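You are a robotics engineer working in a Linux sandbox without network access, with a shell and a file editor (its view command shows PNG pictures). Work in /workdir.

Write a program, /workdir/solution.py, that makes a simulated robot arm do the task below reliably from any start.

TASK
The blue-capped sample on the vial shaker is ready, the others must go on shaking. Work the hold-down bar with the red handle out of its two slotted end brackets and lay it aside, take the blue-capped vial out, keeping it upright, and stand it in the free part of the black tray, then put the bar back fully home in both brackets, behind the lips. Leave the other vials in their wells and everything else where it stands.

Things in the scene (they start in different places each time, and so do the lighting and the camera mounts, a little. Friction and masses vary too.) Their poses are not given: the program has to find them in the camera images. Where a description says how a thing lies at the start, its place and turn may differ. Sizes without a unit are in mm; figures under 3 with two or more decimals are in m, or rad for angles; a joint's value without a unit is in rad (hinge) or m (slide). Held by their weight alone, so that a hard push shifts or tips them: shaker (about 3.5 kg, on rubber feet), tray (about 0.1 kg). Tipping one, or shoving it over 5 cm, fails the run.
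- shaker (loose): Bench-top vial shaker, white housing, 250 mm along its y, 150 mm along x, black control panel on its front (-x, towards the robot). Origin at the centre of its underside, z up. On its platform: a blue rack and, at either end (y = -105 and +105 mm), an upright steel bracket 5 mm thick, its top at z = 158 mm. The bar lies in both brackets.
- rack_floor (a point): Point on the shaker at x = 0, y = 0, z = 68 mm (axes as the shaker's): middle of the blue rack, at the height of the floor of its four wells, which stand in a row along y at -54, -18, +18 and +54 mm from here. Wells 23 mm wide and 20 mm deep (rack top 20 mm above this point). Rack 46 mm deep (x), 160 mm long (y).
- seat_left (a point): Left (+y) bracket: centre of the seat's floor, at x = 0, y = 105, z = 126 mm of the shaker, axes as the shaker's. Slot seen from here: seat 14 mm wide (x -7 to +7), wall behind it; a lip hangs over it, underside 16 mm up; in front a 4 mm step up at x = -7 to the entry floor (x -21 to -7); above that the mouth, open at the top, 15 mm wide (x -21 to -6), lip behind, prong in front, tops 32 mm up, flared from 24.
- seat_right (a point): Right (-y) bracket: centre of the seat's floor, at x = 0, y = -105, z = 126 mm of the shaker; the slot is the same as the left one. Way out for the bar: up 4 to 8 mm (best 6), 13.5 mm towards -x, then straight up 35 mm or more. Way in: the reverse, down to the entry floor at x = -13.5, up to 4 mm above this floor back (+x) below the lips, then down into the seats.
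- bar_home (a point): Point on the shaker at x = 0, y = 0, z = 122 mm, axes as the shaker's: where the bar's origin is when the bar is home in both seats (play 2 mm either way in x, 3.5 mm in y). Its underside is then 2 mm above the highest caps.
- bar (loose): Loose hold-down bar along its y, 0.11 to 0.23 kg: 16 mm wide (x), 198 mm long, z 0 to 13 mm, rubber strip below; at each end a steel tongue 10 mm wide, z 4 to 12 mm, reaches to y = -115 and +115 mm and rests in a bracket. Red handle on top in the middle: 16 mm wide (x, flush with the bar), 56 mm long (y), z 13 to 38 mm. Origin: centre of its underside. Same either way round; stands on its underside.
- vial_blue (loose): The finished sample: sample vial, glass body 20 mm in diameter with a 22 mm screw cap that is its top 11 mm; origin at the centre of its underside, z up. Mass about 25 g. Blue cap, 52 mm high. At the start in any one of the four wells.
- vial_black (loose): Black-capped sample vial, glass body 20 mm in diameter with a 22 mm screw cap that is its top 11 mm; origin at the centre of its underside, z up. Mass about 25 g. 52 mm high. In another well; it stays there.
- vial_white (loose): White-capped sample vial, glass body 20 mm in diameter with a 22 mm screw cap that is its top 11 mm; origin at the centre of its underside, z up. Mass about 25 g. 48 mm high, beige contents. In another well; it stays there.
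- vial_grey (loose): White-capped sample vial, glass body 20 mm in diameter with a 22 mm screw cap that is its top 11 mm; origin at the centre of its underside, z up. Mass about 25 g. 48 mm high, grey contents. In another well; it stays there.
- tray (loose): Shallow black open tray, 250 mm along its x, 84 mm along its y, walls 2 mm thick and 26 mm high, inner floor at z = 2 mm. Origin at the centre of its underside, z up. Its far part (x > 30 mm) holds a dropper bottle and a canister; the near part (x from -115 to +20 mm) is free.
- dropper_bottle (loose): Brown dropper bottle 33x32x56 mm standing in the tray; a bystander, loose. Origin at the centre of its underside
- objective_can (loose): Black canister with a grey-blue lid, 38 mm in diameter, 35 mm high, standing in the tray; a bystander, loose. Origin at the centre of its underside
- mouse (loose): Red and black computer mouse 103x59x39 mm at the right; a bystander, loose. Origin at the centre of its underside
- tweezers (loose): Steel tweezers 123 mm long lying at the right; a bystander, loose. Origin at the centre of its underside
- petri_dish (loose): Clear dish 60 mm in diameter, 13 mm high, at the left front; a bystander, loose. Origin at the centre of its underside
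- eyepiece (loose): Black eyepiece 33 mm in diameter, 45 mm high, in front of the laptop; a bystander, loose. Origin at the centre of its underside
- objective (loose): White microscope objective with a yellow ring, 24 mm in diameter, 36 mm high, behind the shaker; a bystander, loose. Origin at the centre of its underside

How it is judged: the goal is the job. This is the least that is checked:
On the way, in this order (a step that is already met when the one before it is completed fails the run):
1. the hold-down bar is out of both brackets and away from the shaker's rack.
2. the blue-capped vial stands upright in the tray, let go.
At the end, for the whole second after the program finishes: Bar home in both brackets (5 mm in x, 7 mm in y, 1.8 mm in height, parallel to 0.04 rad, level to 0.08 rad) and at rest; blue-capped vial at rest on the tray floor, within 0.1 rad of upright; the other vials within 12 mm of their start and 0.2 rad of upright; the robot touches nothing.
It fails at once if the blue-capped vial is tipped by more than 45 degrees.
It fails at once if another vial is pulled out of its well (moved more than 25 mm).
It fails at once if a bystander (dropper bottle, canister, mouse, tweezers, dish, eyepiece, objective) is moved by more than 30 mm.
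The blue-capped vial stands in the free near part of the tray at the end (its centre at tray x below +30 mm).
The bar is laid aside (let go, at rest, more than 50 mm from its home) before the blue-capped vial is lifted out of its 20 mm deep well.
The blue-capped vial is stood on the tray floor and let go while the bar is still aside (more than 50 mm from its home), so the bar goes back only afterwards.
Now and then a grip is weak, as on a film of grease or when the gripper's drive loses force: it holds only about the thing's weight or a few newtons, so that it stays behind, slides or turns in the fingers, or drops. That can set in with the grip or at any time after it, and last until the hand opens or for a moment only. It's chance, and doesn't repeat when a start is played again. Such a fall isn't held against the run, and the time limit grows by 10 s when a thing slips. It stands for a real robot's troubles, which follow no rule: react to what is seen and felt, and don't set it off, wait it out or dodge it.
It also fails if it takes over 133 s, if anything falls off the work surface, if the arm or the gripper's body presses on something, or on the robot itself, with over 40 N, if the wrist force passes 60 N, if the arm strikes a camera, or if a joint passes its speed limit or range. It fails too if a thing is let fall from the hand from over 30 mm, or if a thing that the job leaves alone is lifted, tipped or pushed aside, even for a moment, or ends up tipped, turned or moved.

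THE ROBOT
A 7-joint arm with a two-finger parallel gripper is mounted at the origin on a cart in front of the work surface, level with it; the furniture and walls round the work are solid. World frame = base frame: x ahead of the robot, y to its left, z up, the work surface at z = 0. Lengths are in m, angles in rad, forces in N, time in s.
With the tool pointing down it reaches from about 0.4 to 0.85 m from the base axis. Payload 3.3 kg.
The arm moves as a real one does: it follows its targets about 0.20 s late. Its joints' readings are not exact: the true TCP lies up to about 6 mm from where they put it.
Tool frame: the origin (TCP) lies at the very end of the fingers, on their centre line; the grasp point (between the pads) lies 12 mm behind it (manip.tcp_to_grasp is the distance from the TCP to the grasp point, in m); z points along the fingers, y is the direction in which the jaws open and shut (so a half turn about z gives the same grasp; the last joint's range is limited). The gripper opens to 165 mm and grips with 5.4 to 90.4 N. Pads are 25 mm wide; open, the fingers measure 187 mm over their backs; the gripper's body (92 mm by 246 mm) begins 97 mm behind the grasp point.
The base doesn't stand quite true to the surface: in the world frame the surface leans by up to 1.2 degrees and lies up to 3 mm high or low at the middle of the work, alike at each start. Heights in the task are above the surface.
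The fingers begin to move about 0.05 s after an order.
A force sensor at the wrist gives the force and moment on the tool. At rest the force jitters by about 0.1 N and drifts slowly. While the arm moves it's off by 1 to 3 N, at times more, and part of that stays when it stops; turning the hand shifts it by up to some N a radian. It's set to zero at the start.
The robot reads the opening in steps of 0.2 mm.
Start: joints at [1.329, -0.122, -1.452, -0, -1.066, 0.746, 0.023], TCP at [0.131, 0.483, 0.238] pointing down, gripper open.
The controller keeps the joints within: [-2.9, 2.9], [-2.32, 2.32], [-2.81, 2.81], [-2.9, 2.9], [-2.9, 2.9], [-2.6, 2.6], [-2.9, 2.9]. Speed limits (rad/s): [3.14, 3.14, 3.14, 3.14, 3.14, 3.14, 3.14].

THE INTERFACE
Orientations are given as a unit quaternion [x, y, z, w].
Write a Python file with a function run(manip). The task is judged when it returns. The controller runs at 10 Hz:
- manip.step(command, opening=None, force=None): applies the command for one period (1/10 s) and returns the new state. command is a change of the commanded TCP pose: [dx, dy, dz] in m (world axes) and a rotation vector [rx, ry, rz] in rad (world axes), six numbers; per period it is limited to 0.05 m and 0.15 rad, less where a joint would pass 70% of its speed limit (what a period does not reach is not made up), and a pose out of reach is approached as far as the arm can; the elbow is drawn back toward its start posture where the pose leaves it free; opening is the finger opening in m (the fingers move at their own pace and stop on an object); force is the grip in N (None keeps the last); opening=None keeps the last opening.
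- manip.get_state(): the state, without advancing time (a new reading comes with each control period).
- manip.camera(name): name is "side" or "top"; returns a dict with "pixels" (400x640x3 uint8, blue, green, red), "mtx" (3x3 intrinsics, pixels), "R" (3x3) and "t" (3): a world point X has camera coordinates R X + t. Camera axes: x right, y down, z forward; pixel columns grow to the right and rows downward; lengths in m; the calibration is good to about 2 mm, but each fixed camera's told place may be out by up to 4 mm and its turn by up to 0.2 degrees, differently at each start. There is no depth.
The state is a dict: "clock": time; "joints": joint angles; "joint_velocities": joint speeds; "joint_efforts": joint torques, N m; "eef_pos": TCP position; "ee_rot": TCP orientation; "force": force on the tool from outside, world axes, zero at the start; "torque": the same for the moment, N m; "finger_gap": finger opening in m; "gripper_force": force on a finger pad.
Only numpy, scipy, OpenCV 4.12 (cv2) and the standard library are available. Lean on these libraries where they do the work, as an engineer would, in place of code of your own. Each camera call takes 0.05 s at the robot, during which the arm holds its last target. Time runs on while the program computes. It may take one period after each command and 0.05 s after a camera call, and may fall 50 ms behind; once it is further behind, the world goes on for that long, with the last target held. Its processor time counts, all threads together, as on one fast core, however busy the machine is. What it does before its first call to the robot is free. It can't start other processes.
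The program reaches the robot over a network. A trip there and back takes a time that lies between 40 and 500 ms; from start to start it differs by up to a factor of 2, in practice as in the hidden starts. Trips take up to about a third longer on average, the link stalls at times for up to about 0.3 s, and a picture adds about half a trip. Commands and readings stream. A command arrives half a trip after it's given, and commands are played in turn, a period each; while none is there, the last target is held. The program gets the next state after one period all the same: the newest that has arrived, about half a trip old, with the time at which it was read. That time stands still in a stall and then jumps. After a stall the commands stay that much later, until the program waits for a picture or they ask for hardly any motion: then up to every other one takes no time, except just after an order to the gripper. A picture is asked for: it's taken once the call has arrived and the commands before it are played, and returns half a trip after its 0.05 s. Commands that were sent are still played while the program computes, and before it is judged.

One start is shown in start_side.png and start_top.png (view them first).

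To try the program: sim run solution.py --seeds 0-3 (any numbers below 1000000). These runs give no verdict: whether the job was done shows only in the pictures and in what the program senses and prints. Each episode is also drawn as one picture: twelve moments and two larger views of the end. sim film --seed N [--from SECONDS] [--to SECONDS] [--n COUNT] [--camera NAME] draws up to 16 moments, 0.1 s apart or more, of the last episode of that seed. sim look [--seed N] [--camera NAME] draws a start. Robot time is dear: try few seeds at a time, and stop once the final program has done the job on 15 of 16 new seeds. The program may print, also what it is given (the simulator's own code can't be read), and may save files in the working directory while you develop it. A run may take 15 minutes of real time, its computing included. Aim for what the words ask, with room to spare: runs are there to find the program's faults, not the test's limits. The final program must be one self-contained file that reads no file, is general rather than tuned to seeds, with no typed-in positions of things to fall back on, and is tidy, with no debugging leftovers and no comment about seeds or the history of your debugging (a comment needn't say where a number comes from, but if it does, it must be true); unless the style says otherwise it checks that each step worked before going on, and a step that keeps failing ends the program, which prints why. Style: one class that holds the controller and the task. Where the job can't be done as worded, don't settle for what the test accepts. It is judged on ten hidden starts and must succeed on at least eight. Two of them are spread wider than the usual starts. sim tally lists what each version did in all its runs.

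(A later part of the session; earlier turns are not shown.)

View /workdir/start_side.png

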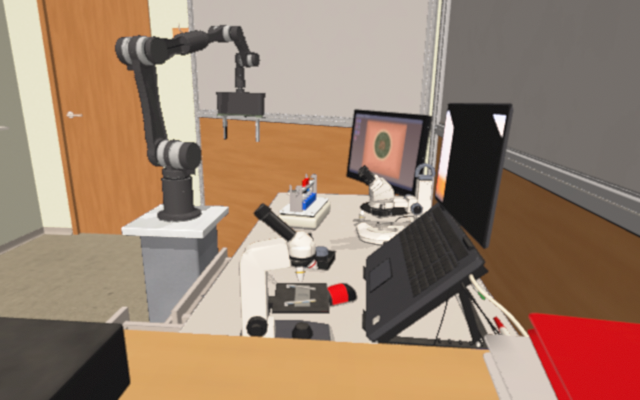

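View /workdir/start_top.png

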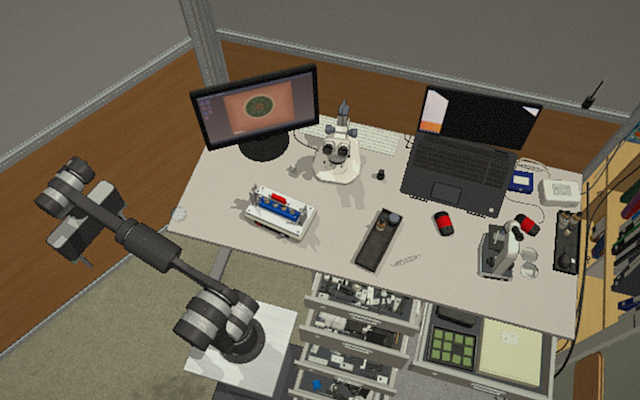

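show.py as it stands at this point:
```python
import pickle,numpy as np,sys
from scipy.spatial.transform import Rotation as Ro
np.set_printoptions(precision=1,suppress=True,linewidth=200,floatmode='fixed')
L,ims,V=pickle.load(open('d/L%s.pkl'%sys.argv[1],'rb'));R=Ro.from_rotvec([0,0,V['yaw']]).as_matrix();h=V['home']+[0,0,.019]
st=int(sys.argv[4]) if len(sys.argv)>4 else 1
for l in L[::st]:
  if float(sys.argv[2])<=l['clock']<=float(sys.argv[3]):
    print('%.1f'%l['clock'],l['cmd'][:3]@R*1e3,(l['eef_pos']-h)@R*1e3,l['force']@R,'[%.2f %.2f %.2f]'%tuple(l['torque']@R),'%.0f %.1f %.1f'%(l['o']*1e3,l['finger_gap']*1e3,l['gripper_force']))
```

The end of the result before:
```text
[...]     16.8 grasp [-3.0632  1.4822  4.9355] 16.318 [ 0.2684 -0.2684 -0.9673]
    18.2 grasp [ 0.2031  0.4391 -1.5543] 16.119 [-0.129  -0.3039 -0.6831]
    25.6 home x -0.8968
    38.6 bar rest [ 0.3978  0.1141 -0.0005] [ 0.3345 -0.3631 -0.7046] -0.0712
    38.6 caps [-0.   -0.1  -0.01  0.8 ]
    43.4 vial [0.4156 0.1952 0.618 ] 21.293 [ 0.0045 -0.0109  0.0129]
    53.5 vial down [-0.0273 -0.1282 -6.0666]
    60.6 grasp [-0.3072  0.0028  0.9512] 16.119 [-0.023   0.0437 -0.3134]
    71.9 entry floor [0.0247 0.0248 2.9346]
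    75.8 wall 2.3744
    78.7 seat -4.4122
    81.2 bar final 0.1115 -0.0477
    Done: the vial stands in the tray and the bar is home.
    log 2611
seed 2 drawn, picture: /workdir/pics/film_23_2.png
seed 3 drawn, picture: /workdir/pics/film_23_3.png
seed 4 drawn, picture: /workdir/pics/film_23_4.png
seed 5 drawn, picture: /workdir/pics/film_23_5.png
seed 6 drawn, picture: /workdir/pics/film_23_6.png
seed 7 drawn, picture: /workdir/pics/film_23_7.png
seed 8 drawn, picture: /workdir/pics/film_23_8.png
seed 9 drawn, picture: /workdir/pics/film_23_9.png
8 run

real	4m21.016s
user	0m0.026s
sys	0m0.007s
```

```bash
cd /workdir; for a in "3302 17 24" "8841 17 24" "7802 16.5 23" "0546 42.5 45.5"; do echo $a; python3 show.py $a 3; done; sim tally
```

```bash
cd /workdir; awk '/^seed 7: ran/,/^seed 8: ran/' o.txt | grep touch | cut -c1-150;  python3 show.py 1675 25 40 4; python3 show.py 1675 62 74 4
```

```text
3302 17 24
17.3 [0.0 0.0 0.0] [-1.9 -3.7 -0.3] [-0.1  0.1  0.3] [0.00 0.03 -0.01] 0 49.9 0.0
17.6 [0.0 0.0 0.0] [-1.9 -3.7 -0.3] [0.2 0.1 0.2] [0.00 0.01 0.00] 0 45.8 0.0
17.9 [0.0 0.0 0.0] [-1.4 -3.5 -0.2] [0.3 0.3 1.7] [0.04 -0.01 -0.01] 0 15.9 5.4
18.2 [-0.0  1.7  0.0] [-1.4 -3.5 -0.2] [0.4 0.3 1.7] [0.04 -0.02 -0.02] 0 15.9 5.4
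18.5 [0.0 0.0 0.0] [-1.4 -3.5 -0.2] [0.3 0.1 1.5] [0.07 -0.00 -0.02] 0 15.9 30.0
18.8 [0.0 0.0 0.0] [-1.4 -3.5 -0.3] [0.2 0.2 4.4] [0.06 -0.02 -0.01] 0 15.9 30.0
19.1 [0.0 0.0 0.0] [-1.4 -3.4 -0.3] [ 0.8 -1.1  6.1] [-0.12 -0.15 0.15] 0 15.9 30.0
19.4 [0.0 0.0 1.2] [-1.4 -3.4 -0.3] [ 0.8 -1.1  6.1] [-0.15 -0.13 0.18] 0 15.9 30.0
19.7 [0.0 0.0 0.1] [-1.4 -3.4 -0.3] [ 0.7 -1.0  6.1] [-0.13 -0.15 0.15] 0 15.9 30.0
20.0 [0.0 0.0 0.1] [-1.1 -2.4 -0.1] [ 0.9 -0.2 -1.2] [0.01 -0.05 0.01] 0 15.9 30.0
20.3 [0.0 0.0 0.0] [-1.9  0.5  2.0] [ 1.6  0.0 -1.5] [0.05 -0.31 0.13] 0 15.9 30.0
20.6 [0.0 0.0 0.0] [-2.0  0.4  2.6] [ 1.9  0.5 -1.7] [0.06 -0.38 0.14] 0 15.9 30.0
20.9 [0.0 0.0 0.0] [-1.8  0.2  0.5] [ 1.4  0.1 -1.1] [-0.01 -0.33 0.15] 0 15.9 30.0
21.2 [0.0 0.0 0.0] [-1.7  0.1 -0.3] [-0.2  0.2  6.5] [0.03 0.00 0.16] 0 15.9 30.0
21.5 [-1.2 -0.0  0.0] [-1.7  0.1 -0.3] [-0.4  0.4  6.6] [0.02 0.01 0.16] 0 15.9 30.0
21.8 [-1.2 -0.0  0.0] [-1.7  0.1 -0.3] [-0.2  0.4  6.7] [0.04 0.03 0.17] 0 15.9 30.0
22.1 [-0.1 -0.0  0.0] [-1.8  0.1 -0.3] [0.2 0.4 9.5] [-0.02 -0.03 0.22] 0 15.9 30.0
22.4 [-0.1 -0.0  0.0] [-2.0  0.1 -0.3] [4.1 1.2 7.2] [-0.10 -1.02 0.36] 0 15.9 30.0
22.7 [0.0 0.0 0.0] [-2.0  0.1 -0.3] [4.4 1.4 6.7] [-0.06 -1.12 0.38] 0 15.9 30.0
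23.0 [0.0 0.0 0.0] [-2.0  0.1 -0.3] [4.2 1.1 7.0] [-0.05 -1.06 0.19] 0 15.9 15.0
23.3 [0.0 0.0 0.0] [-1.9  0.1 -0.4] [ 0.4 -0.3 11.2] [-0.13 -0.09 0.18] 0 15.9 15.0
23.6 [0.0 0.0 1.8] [-1.9  0.1 -0.4] [ 0.1 -0.2 11.0] [-0.03 -0.01 0.16] 0 15.9 15.0
23.9 [0.0 0.0 0.0] [-1.9  0.1 -0.3] [ 0.1 -0.1 10.9] [-0.04 -0.02 0.16] 0 15.9 15.0
8841 17 24
17.0 [0.0 0.0 0.0] [ 0.1 -3.7 -0.3] [ 0.0 -0.6  0.1] [-0.02 -0.02 -0.02] 0 49.9 0.0
17.3 [0.0 0.0 0.0] [ 0.2 -3.6 -0.3] [-0.1 -0.4  1.3] [-0.05 -0.00 -0.01] 0 15.9 5.4
17.6 [0.0 0.0 0.0] [ 0.2 -3.6 -0.3] [ 0.0 -0.4  0.6] [-0.01 -0.01 -0.01] 0 15.9 5.4
17.9 [0.0 0.0 0.0] [ 0.2 -3.6 -0.3] [ 0.0 -0.4  0.6] [-0.03 -0.00 -0.06] 0 15.9 5.4
18.2 [0.0 0.0 0.0] [ 0.2 -3.6 -0.3] [-0.3 -0.6  1.7] [-0.01 0.02 -0.06] 0 15.9 30.0
18.5 [0.0 0.0 0.0] [ 0.6 -3.0 -0.4] [-0.2 -1.8  3.6] [-0.27 0.11 -0.02] 0 15.9 30.0
18.8 [0.0 0.0 0.0] [ 0.4 -0.6 -0.3] [ 0.2 -1.5  2.6] [-0.27 -0.05 -0.02] 0 15.9 30.0
19.1 [0.0 0.0 1.2] [ 0.2 -0.0 -0.3] [ 0.1 -1.5  2.7] [-0.26 -0.05 -0.01] 0 15.9 30.0
19.4 [0.0 0.0 0.1] [ 0.2  0.1 -0.3] [ 0.1 -1.5  2.6] [-0.24 -0.06 -0.02] 0 15.9 30.0
19.7 [0.0 0.0 0.1] [-0.8  1.2 -0.1] [ 0.1 -0.6 -2.2] [-0.06 -0.01 -0.01] 0 15.9 30.0
20.0 [0.0 0.0 0.9] [-1.0  2.0  1.8] [-0.2 -0.7 -2.3] [-0.03 0.03 -0.02] 0 15.9 30.0
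20.3 [ 0.0  0.0 -2.0] [-0.2  0.3  2.3] [-0.1 -0.4 -2.2] [-0.05 0.03 -0.01] 0 15.9 30.0
20.6 [0.0 0.0 0.0] [ 0.1 -0.1  3.9] [-0.0 -0.6 -2.1] [-0.05 0.04 -0.01] 0 15.9 30.0
20.9 [0.0 0.0 0.0] [0.4 0.0 2.9] [ 0.0 -0.6 -1.9] [-0.03 0.02 -0.02] 0 15.9 30.0
21.2 [0.0 0.0 0.0] [ 0.1 -0.1  1.0] [ 0.5 -0.5 -1.8] [-0.03 -0.02 -0.04] 0 15.9 30.0
21.5 [-1.2  0.0  0.0] [ 0.2 -0.1  0.7] [ 0.4 -0.5 -1.8] [-0.01 -0.00 -0.02] 0 15.9 30.0
21.8 [-1.2 -0.0  0.0] [ 0.2 -0.1  0.7] [ 0.5 -0.4 -1.8] [-0.03 -0.01 -0.02] 0 15.9 30.0
22.1 [-0.2  0.0  0.0] [-0.2 -0.3 -0.2] [ 0.2 -0.3  0.3] [-0.03 -0.04 0.01] 0 15.9 30.0
22.4 [-0.6  0.0  0.0] [-1.8  0.2  0.0] [ 3.1 -0.8 -1.6] [-0.15 -0.81 0.29] 0 15.9 30.0
22.7 [0.0 0.0 0.0] [-2.3 -0.1  0.7] [ 5.5  0.3 -2.5] [0.15 -1.44 0.51] 0 15.9 30.1
23.0 [0.0 0.0 0.0] [-2.3 -0.5  1.0] [ 5.7  0.4 -2.3] [0.16 -1.46 0.58] 0 15.9 30.1
23.3 [0.0 0.0 0.0] [-2.2 -0.9  0.5] [ 3.9  0.1 -1.6] [0.11 -1.10 0.19] 0 15.9 15.0
23.6 [0.0 0.0 0.0] [-2.2 -0.8  0.2] [ 3.8 -0.9 -1.9] [-0.11 -1.05 0.17] 0 15.9 15.0
23.9 [0.0 0.0 0.0] [-2.2 -0.5  0.1] [ 3.9 -1.3 -1.9] [-0.21 -1.04 0.14] 0 15.9 15.0
7802 16.5 23
16.6 [0.0 0.0 0.0] [ 2.4 -3.6 -0.2] [ 2.9 -1.1  0.0] [-0.00 0.01 -0.05] 0 49.9 0.0
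16.9 [0.0 0.0 0.0] [ 2.3 -3.7 -0.2] [ 1.6 -1.1  1.0] [-0.03 0.39 0.02] 0 16.1 5.4
17.2 [0.0 0.0 0.0] [ 2.3 -3.7 -0.2] [ 1.2 -1.0  1.6] [-0.03 0.39 0.05] 0 16.1 5.4
17.6 [0.0 0.0 0.0] [ 2.2 -3.7 -0.2] [ 0.3 -1.2  2.2] [-0.04 0.53 0.35] 0 15.9 30.1
17.9 [0.0 0.0 0.0] [ 2.2 -3.6 -0.2] [ 0.6 -1.7  1.9] [-0.15 0.59 0.28] 0 15.9 30.0
18.2 [0.0 0.0 0.0] [ 1.9 -1.5 -0.2] [ 0.6 -2.6  4.1] [-0.34 0.58 0.19] 0 15.9 30.0
18.5 [0.0 0.0 0.0] [ 1.9 -0.9 -0.2] [ 0.9 -2.7  5.0] [-0.37 0.54 0.17] 0 15.9 30.0
18.8 [0.0 0.0 0.6] [ 1.9 -0.9 -0.2] [ 0.8 -2.7  5.0] [-0.36 0.58 0.15] 0 15.9 30.0
19.1 [0.0 0.0 0.1] [ 1.9 -0.9 -0.2] [ 1.2 -2.7  4.6] [-0.35 0.45 0.17] 0 15.9 30.0
19.4 [ 0.0  0.0 -3.3] [ 1.8 -0.1  0.9] [ 1.3 -1.1 -1.9] [-0.02 0.39 0.08] 0 15.9 29.9
19.7 [0.0 0.0 0.0] [ 2.0 -0.1  2.3] [ 0.6 -1.0 -2.0] [-0.03 0.52 0.16] 0 15.9 29.9
19.9 [0.0 0.0 0.0] [ 2.3 -0.1  2.1] [-0.5 -1.4 -0.8] [-0.07 0.74 0.26] 0 15.9 30.0
20.2 [0.0 0.0 0.0] [ 2.3 -0.0 -0.3] [-1.9 -1.2  6.9] [-0.01 1.17 0.26] 0 15.9 30.0
20.5 [-1.2  0.0  0.0] [ 2.3 -0.0 -0.3] [-2.2 -1.2  7.4] [-0.04 1.21 0.25] 0 15.9 30.0
20.9 [-1.2 -0.0  0.0] [ 2.3 -0.0 -0.3] [-2.2 -1.2  7.3] [-0.04 1.22 0.26] 0 15.9 30.0
21.2 [-0.1 -0.0  0.0] [ 2.2 -0.0 -0.3] [-0.4 -1.1  7.4] [0.03 0.74 0.24] 0 15.9 30.0
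21.4 [ 6.2 -0.0  0.0] [ 1.8  0.0 -0.2] [ 2.1 -1.4  5.2] [-0.11 0.13 0.18] 0 15.9 30.0
21.8 [0.0 0.0 0.0] [ 1.5  0.0 -0.2] [ 2.8 -1.6  5.0] [-0.16 -0.07 0.09] 0 15.9 29.9
22.1 [0.0 0.0 0.0] [ 1.7  0.0 -0.3] [-1.0 -2.3 10.6] [-0.21 0.89 0.07] 0 15.9 15.0
22.4 [0.0 0.0 1.8] [ 1.9  0.1 -0.3] [-1.7 -2.3 11.0] [-0.20 1.05 0.11] 0 15.9 15.0
22.6 [0.0 0.0 0.0] [ 1.9  0.1 -0.3] [-1.7 -2.2 11.0] [-0.21 1.07 0.10] 0 15.9 15.0
22.9 [0.0 0.0 0.0] [ 1.9  0.1 -0.2] [-0.6 -2.2  5.4] [-0.18 0.75 0.11] 0 15.9 15.0
0546 42.5 45.5
42.7 [0.0 0.0 0.0] [ -0.1 -53.9 -44.0] [-0.5  0.5 -0.4] [0.02 0.00 -0.01] 0 42.0 0.0
43.0 [0.0 0.0 0.0] [ -0.1 -53.9 -44.1] [-0.4  0.3 -0.6] [0.02 0.00 -0.02] 0 42.0 0.0
43.3 [0.0 0.0 0.0] [ -0.0 -54.1 -44.1] [-0.4  0.4 -0.2] [0.01 0.01 0.00] 0 21.5 15.0
43.6 [0.0 0.0 5.6] [  0.0 -54.1 -44.1] [-0.5  0.4 -0.2] [0.02 0.02 -0.01] 0 21.9 0.7
43.9 [0.0 0.0 5.6] [ -0.0 -54.1 -44.2] [-0.7  0.6 -0.1] [0.03 0.03 -0.01] 0 21.9 0.7
44.1 [0.0 0.0 0.0] [ -1.2 -54.4 -39.9] [-0.5  0.1 -1.3] [0.00 0.01 0.00] 0 21.9 0.7
44.5 [0.0 0.0 0.0] [  0.2 -54.0 -17.6] [-0.3  0.4 -0.0] [0.01 0.00 -0.00] 0 2.0 0.0
44.8 [0.0 0.0 0.0] [ -0.1 -54.1 -14.5] [-0.0  0.5 -0.6] [0.02 -0.00 0.01] 0 0.4 0.0
45.0 [0.0 0.0 0.0] [ -0.1 -54.0 -14.3] [-0.6  0.4 -0.6] [0.01 -0.00 0.00] 38 0.4 0.0
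45.4 [0.0 0.0 3.6] [ -0.1 -54.0 -14.2] [-0.4  0.3 -0.7] [0.01 0.01 -0.00] 38 7.8 0.0
version 1, probe.py: 12 runs, on seeds 0-11; peak wrist force 0 N, highest fall 0 mm, largest shift of a thing to be left alone 1 mm
version 2, e1.py: 1 runs, on seeds 0; peak wrist force 16 N, highest fall 0 mm, largest shift of a thing to be left alone 1 mm
version 3, dev.py: 2 runs, on seeds 0-1; peak wrist force 29 N, highest fall 0 mm, largest shift of a thing to be left alone 1 mm
version 4, dev.py: 8 runs, on seeds 2-9; peak wrist force 22 N, highest fall 0 mm, largest shift of a thing to be left alone 1 mm
The program as it stands hasn't run.
```

```text
    7.8 touch [-0. -0. -1.] 12.4341 [-0.1042  0.451   3.1691] [0.0243 0.1983 0.0081] [-0.3924  0.105   0.114 ]
    12.7 touch [-0.1672 -0.9859 -0.    ] 27.1386 [0.9993 5.9276 0.6588] [ 1.3572 -0.1457 -0.0272] [ 3.181  -4.5222  0.5394]
    21.8 no touch [0. 0. 1.] 6.6259 [-0.5431  0.6306 -3.4684]
    25.2 touch [-0.9859  0.1672 -0.    ] 16.8113 [ 5.0394  0.1128 -0.0474] [ 0.013  -1.2316  0.165 ] [ 1.6403 -6.8138 -1.4768]
    38.3 no touch [-0. -0. -1.] 25.4568 [-1.3301  0.1637  5.9524]
    56.2 touch [-0. -0. -1.] 18.7989 [-0.631   0.0273  3.2875] [0.0221 0.1436 0.0015] [-0.5309  0.3392 -0.1069]
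    73.2 touch [-0. -0. -1.] 36.0692 [-0.9902  0.4335  7.2089] [-0.1423  0.3844 -0.0218] [-0.1427 -0.551  -0.6555]
    77.1 touch [ 0.9859 -0.1672  0.    ] 15.9984 [-4.2755  1.112   0.777 ] [0.256  0.9531 0.0778] [-0.5112  4.2892  0.875 ]
    80.2 touch [-0. -0. -1.] 6.6832 [-0.911   0.2921  8.956 ] [-0.2124  0.4142 -0.0005] [-0.0467 -0.8212 -0.9746]
25.0 [-0.3  0.0  0.0] [-15.7   0.5   6.4] [ 1.3  0.4 -1.2] [0.02 -0.18 0.04] 0 15.9 30.0
25.4 [1.2 0.0 0.0] [-16.1  -0.4   7.1] [ 5.7  0.4 -2.0] [0.07 -1.46 0.18] 0 15.9 30.0
25.8 [0.0 0.0 0.0] [-16.0  -0.6   6.6] [4.3 0.2 0.3] [0.00 -1.23 0.15] 0 15.9 30.0
26.2 [0.0 0.0 0.0] [-15.7  -0.5   5.7] [ 0.1  0.0 -1.4] [-0.02 -0.12 0.05] 0 15.9 30.0
26.6 [0.0 0.0 0.0] [-15.4  -0.6   6.1] [-0.1 -0.1 -1.0] [-0.01 0.04 -0.00] 0 15.9 30.0
27.0 [0.0 0.0 0.0] [-13.8  -0.2   6.3] [ 0.0  0.1 -1.3] [0.01 0.02 0.03] 0 15.9 30.0
27.4 [0.0 0.0 3.5] [-13.5  -0.3   6.3] [-0.1 -0.0 -1.5] [-0.00 0.04 0.01] 0 15.9 30.0
27.8 [0.0 0.0 5.6] [-12.4   0.3   9.2] [ 0.0 -0.1 -1.1] [0.00 0.02 -0.00] 0 15.9 30.0
28.2 [0.0 0.0 3.5] [-13.2  -0.2  26.5] [-0.7  0.9 -1.6] [0.01 0.02 -0.00] 0 15.9 30.0
28.6 [0.0 0.0 0.0] [-13.3  -0.2  46.7] [-0.5  0.9 -1.4] [-0.00 0.02 -0.00] 0 15.9 30.0
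29.0 [0.0 0.0 0.0] [-13.4  -0.3  54.4] [-0.5 -0.1 -1.4] [0.02 0.03 -0.00] 0 15.9 30.0
29.4 [ -0.9 -13.6   0.0] [-13.4  -0.3  54.8] [-0.2  0.2 -1.6] [0.03 0.02 0.00] 0 15.9 30.0
29.8 [ -2.2 -32.6   0.0] [-11.8  -6.5  56.7] [ 1.1  2.6 -1.2] [0.23 -0.13 -0.01] 0 15.9 30.0
30.2 [ -1.8 -26.3   0.0] [-17.1 -85.2  56.0] [ 0.1  0.7 -1.4] [0.06 0.02 -0.01] 0 15.9 30.0
30.6 [ 0.0  0.0 -4.6] [ -26.8 -213.3   56.2] [ 0.8  0.8 -1.1] [-0.00 0.02 0.00] 0 15.9 30.0
31.0 [  0.0   0.0 -24.1] [ -33.1 -287.0   54.1] [-0.0 -0.5 -0.3] [-0.06 0.01 -0.00] 0 15.9 30.0
31.4 [  0.0   0.0 -12.4] [ -32.4 -288.3    2.1] [-0.3  2.2 -0.1] [0.18 0.01 0.01] 0 15.9 30.0
31.8 [0.0 0.0 0.0] [ -32.9 -288.4  -84.3] [-0.2  0.8 -2.5] [0.02 0.00 0.01] 0 15.9 30.0
32.2 [0.0 0.0 0.0] [ -32.5 -289.9 -106.9] [-0.1  0.2 -1.1] [0.03 0.02 0.01] 0 15.9 15.0
32.6 [-0.3  0.2 -0.0] [ -32.7 -290.1 -108.1] [-0.5  0.3 -1.1] [0.02 0.04 0.01] 0 15.9 15.0
33.0 [0.0 0.0 0.0] [ -32.6 -290.1 -108.3] [-0.4  0.3 -1.1] [0.01 0.03 0.00] 0 15.9 15.0
33.4 [ 0.0  0.0 -1.2] [ -33.1 -290.1 -108.4] [ 0.1  0.6 -1.0] [0.01 0.02 -0.01] 0 15.9 15.0
33.8 [ 0.0  0.0 -0.1] [ -33.2 -290.1 -108.7] [-0.2 -0.0 -0.9] [0.00 0.03 0.01] 0 15.9 15.0
34.2 [ 0.0  0.0 -1.2] [ -33.3 -290.1 -111.6] [-0.6  0.2 -0.9] [0.01 0.03 -0.01] 0 15.9 15.0
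34.6 [ 0.0  0.0 -0.5] [ -33.1 -290.1 -113.7] [-0.4  0.2 -1.2] [0.01 0.04 -0.01] 0 15.9 15.0
35.0 [ 0.0  0.0 -0.5] [ -33.1 -290.1 -116.2] [-0.4  0.1 -1.3] [0.00 0.02 0.00] 0 15.9 15.0
35.4 [ 0.0  0.0 -0.8] [ -33.1 -290.1 -118.9] [-0.2 -0.2 -0.9] [0.01 0.03 -0.01] 0 15.9 15.0
35.8 [ 0.0  0.0 -0.7] [ -33.1 -290.1 -121.2] [-0.3  0.2 -1.4] [0.01 0.03 0.00] 0 15.9 15.0
36.2 [ 0.0  0.0 -0.6] [ -33.1 -290.1 -123.5] [-0.1  0.1 -1.0] [0.00 0.03 0.01] 0 15.9 15.0
36.6 [ 0.0  0.0 -0.3] [ -33.1 -290.0 -125.9] [-1.2 -0.2  1.6] [-0.02 0.19 0.02] 0 15.9 15.0
37.0 [ 0.0  0.0 -0.5] [ -33.1 -290.0 -128.4] [-0.9 -0.1  1.7] [0.01 0.18 -0.01] 0 15.9 15.0
37.4 [ 0.0  0.0 -0.5] [ -33.1 -290.0 -130.8] [-0.7  0.1  1.9] [-0.02 0.16 0.01] 0 15.9 15.0
37.8 [0.0 0.0 0.0] [ -33.1 -289.9 -133.2] [-0.7  0.4  1.1] [0.01 0.15 0.01] 0 15.9 15.0
38.2 [0.0 0.0 0.0] [ -33.1 -290.0 -133.8] [-1.4  0.2  4.7] [0.05 0.39 -0.01] 0 15.9 15.0
38.6 [0.0 0.0 0.0] [ -33.1 -289.9 -133.8] [-1.8  0.4  5.5] [0.07 0.46 -0.00] 38 15.9 15.0
39.0 [ 0.0  0.0 10.4] [ -32.8 -290.0 -134.8] [-0.2  0.3  0.1] [0.00 0.02 -0.00] 38 38.0 0.0
39.4 [ 0.0  0.0 12.4] [ -34.8 -289.8 -126.5] [-0.2  0.3 -0.1] [0.01 0.02 0.00] 38 38.0 0.0
39.8 [ 0.0  0.0 24.2] [ -33.4 -289.9  -94.1] [-0.2 -0.2 -0.8] [0.01 0.03 -0.01] 38 38.0 0.0
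62.4 [0.0 0.0 0.0] [ -32.9 -290.0 -122.3] [ 0.2  0.0 -0.1] [-0.01 0.02 0.01] 0 49.9 0.0
62.8 [0.0 0.0 0.0] [ -32.9 -289.9 -122.3] [ 0.0 -0.1  0.3] [-0.01 0.00 -0.01] 0 15.9 5.4
63.2 [0.0 0.0 5.0] [ -32.9 -290.0 -122.3] [ 0.1 -0.1  1.2] [0.01 -0.03 -0.02] 0 15.9 5.4
63.6 [ 0.0  0.0 26.2] [ -34.0 -289.9 -121.5] [-0.0  0.3 -3.1] [0.01 -0.02 -0.01] 0 15.9 30.0
64.0 [ 0.0  0.0 13.5] [ -32.5 -290.0  -53.6] [-0.3 -0.4 -2.2] [0.00 0.03 -0.00] 0 15.9 30.0
64.4 [ 1.4 20.7  0.0] [ -31.8 -290.0   35.3] [ 0.1  0.2 -1.4] [0.00 0.01 -0.00] 0 15.9 30.0
64.7 [ 2.2 33.4  0.0] [ -31.9 -273.5   54.0] [-0.5 -1.7 -1.7] [-0.12 0.03 0.01] 0 15.9 30.0
65.2 [ 1.4 20.7  0.0] [ -23.9 -160.4   55.7] [ 0.2 -0.9 -0.5] [-0.02 0.02 0.01] 0 15.9 30.0
65.6 [-0.0  0.0 -5.8] [-16.3 -39.3  55.7] [-0.4 -0.0 -1.4] [0.10 0.04 -0.02] 0 15.9 30.0
66.0 [0.0 0.0 0.0] [-14.5  -1.6  51.6] [-0.3  0.2 -0.6] [0.02 0.03 0.00] 0 15.9 30.0
66.4 [0.0 0.0 0.0] [-13.7  -0.1  43.5] [-0.2 -0.1 -1.4] [-0.00 0.01 -0.00] 0 15.9 15.0
66.7 [0.0 0.0 0.0] [-13.6   0.0  42.9] [-0.3  0.0 -1.5] [-0.00 0.02 -0.01] 0 15.9 15.0
67.2 [0.0 0.0 0.0] [-13.4   0.1  42.8] [-0.3 -0.0 -1.4] [-0.00 0.02 -0.02] 0 15.9 15.0
67.6 [ 0.0  0.0 -1.2] [-13.3   0.2  42.8] [-0.5 -0.1 -1.4] [-0.01 0.03 -0.01] 0 15.9 15.0
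68.0 [ 0.0  0.0 -0.2] [-13.3   0.1  41.4] [-0.6 -0.1 -1.6] [-0.01 0.01 0.01] 0 15.9 15.0
68.4 [ 0.0  0.0 -0.4] [-13.9  -0.2  38.7] [-0.1 -0.2 -1.5] [0.00 0.01 0.00] 0 15.9 15.0
68.8 [ 0.0  0.0 -0.9] [-13.6  -0.0  35.5] [-0.3  0.2 -1.1] [-0.00 0.03 0.02] 0 15.9 15.0
69.2 [ 0.0  0.0 -0.9] [-13.5   0.0  33.3] [ 0.1 -0.3 -1.6] [-0.01 0.02 -0.01] 0 15.9 15.0
69.6 [ 0.0  0.0 -0.5] [-13.5   0.0  30.4] [ 0.4 -0.0 -1.7] [-0.00 0.00 0.01] 0 15.9 15.0
70.0 [ 0.0  0.0 -0.8] [-13.5   0.0  27.7] [-0.0  0.1 -1.4] [0.01 0.03 -0.00] 0 15.9 15.0
70.4 [ 0.0  0.0 -0.8] [-13.5   0.0  25.0] [-0.0 -0.0 -1.3] [0.00 0.02 0.00] 0 15.9 15.0
70.8 [ 0.0  0.0 -0.8] [-13.5   0.0  22.3] [-0.2  0.3 -1.5] [0.00 0.01 -0.01] 0 15.9 15.0
71.2 [ 0.0  0.0 -0.5] [-13.5   0.0  19.7] [-0.2  0.2 -1.2] [0.01 0.02 0.00] 0 15.9 15.0
71.6 [ 0.0  0.0 -0.6] [-13.5   0.0  17.0] [-0.7  0.2 -1.0] [0.01 0.03 -0.01] 0 15.9 15.0
72.0 [ 0.0  0.0 -0.8] [-13.5   0.0  14.3] [-0.1 -0.0 -1.3] [0.01 0.02 0.01] 0 15.9 15.0
72.4 [ 0.0  0.0 -0.6] [-13.5   0.0  11.6] [-0.1 -0.0 -1.5] [-0.00 0.04 -0.02] 0 15.9 15.0
72.8 [ 0.0  0.0 -0.7] [-13.5   0.0   9.0] [-0.4 -0.0 -1.4] [0.00 0.04 -0.01] 0 15.9 15.0
73.2 [ 0.0  0.0 -0.6] [-13.4   0.0   6.8] [-0.9  0.2  3.2] [-0.15 0.20 -0.01] 0 15.9 15.0
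73.6 [0.0 0.0 0.0] [-13.3   0.1   6.6] [-4.0 -1.0 17.1] [-0.42 0.98 0.01] 0 15.9 15.0
74.0 [0.0 0.0 0.0] [-13.3   0.0   6.7] [-1.6  0.1  5.5] [-0.17 0.35 0.01] 0 15.9 30.0
```

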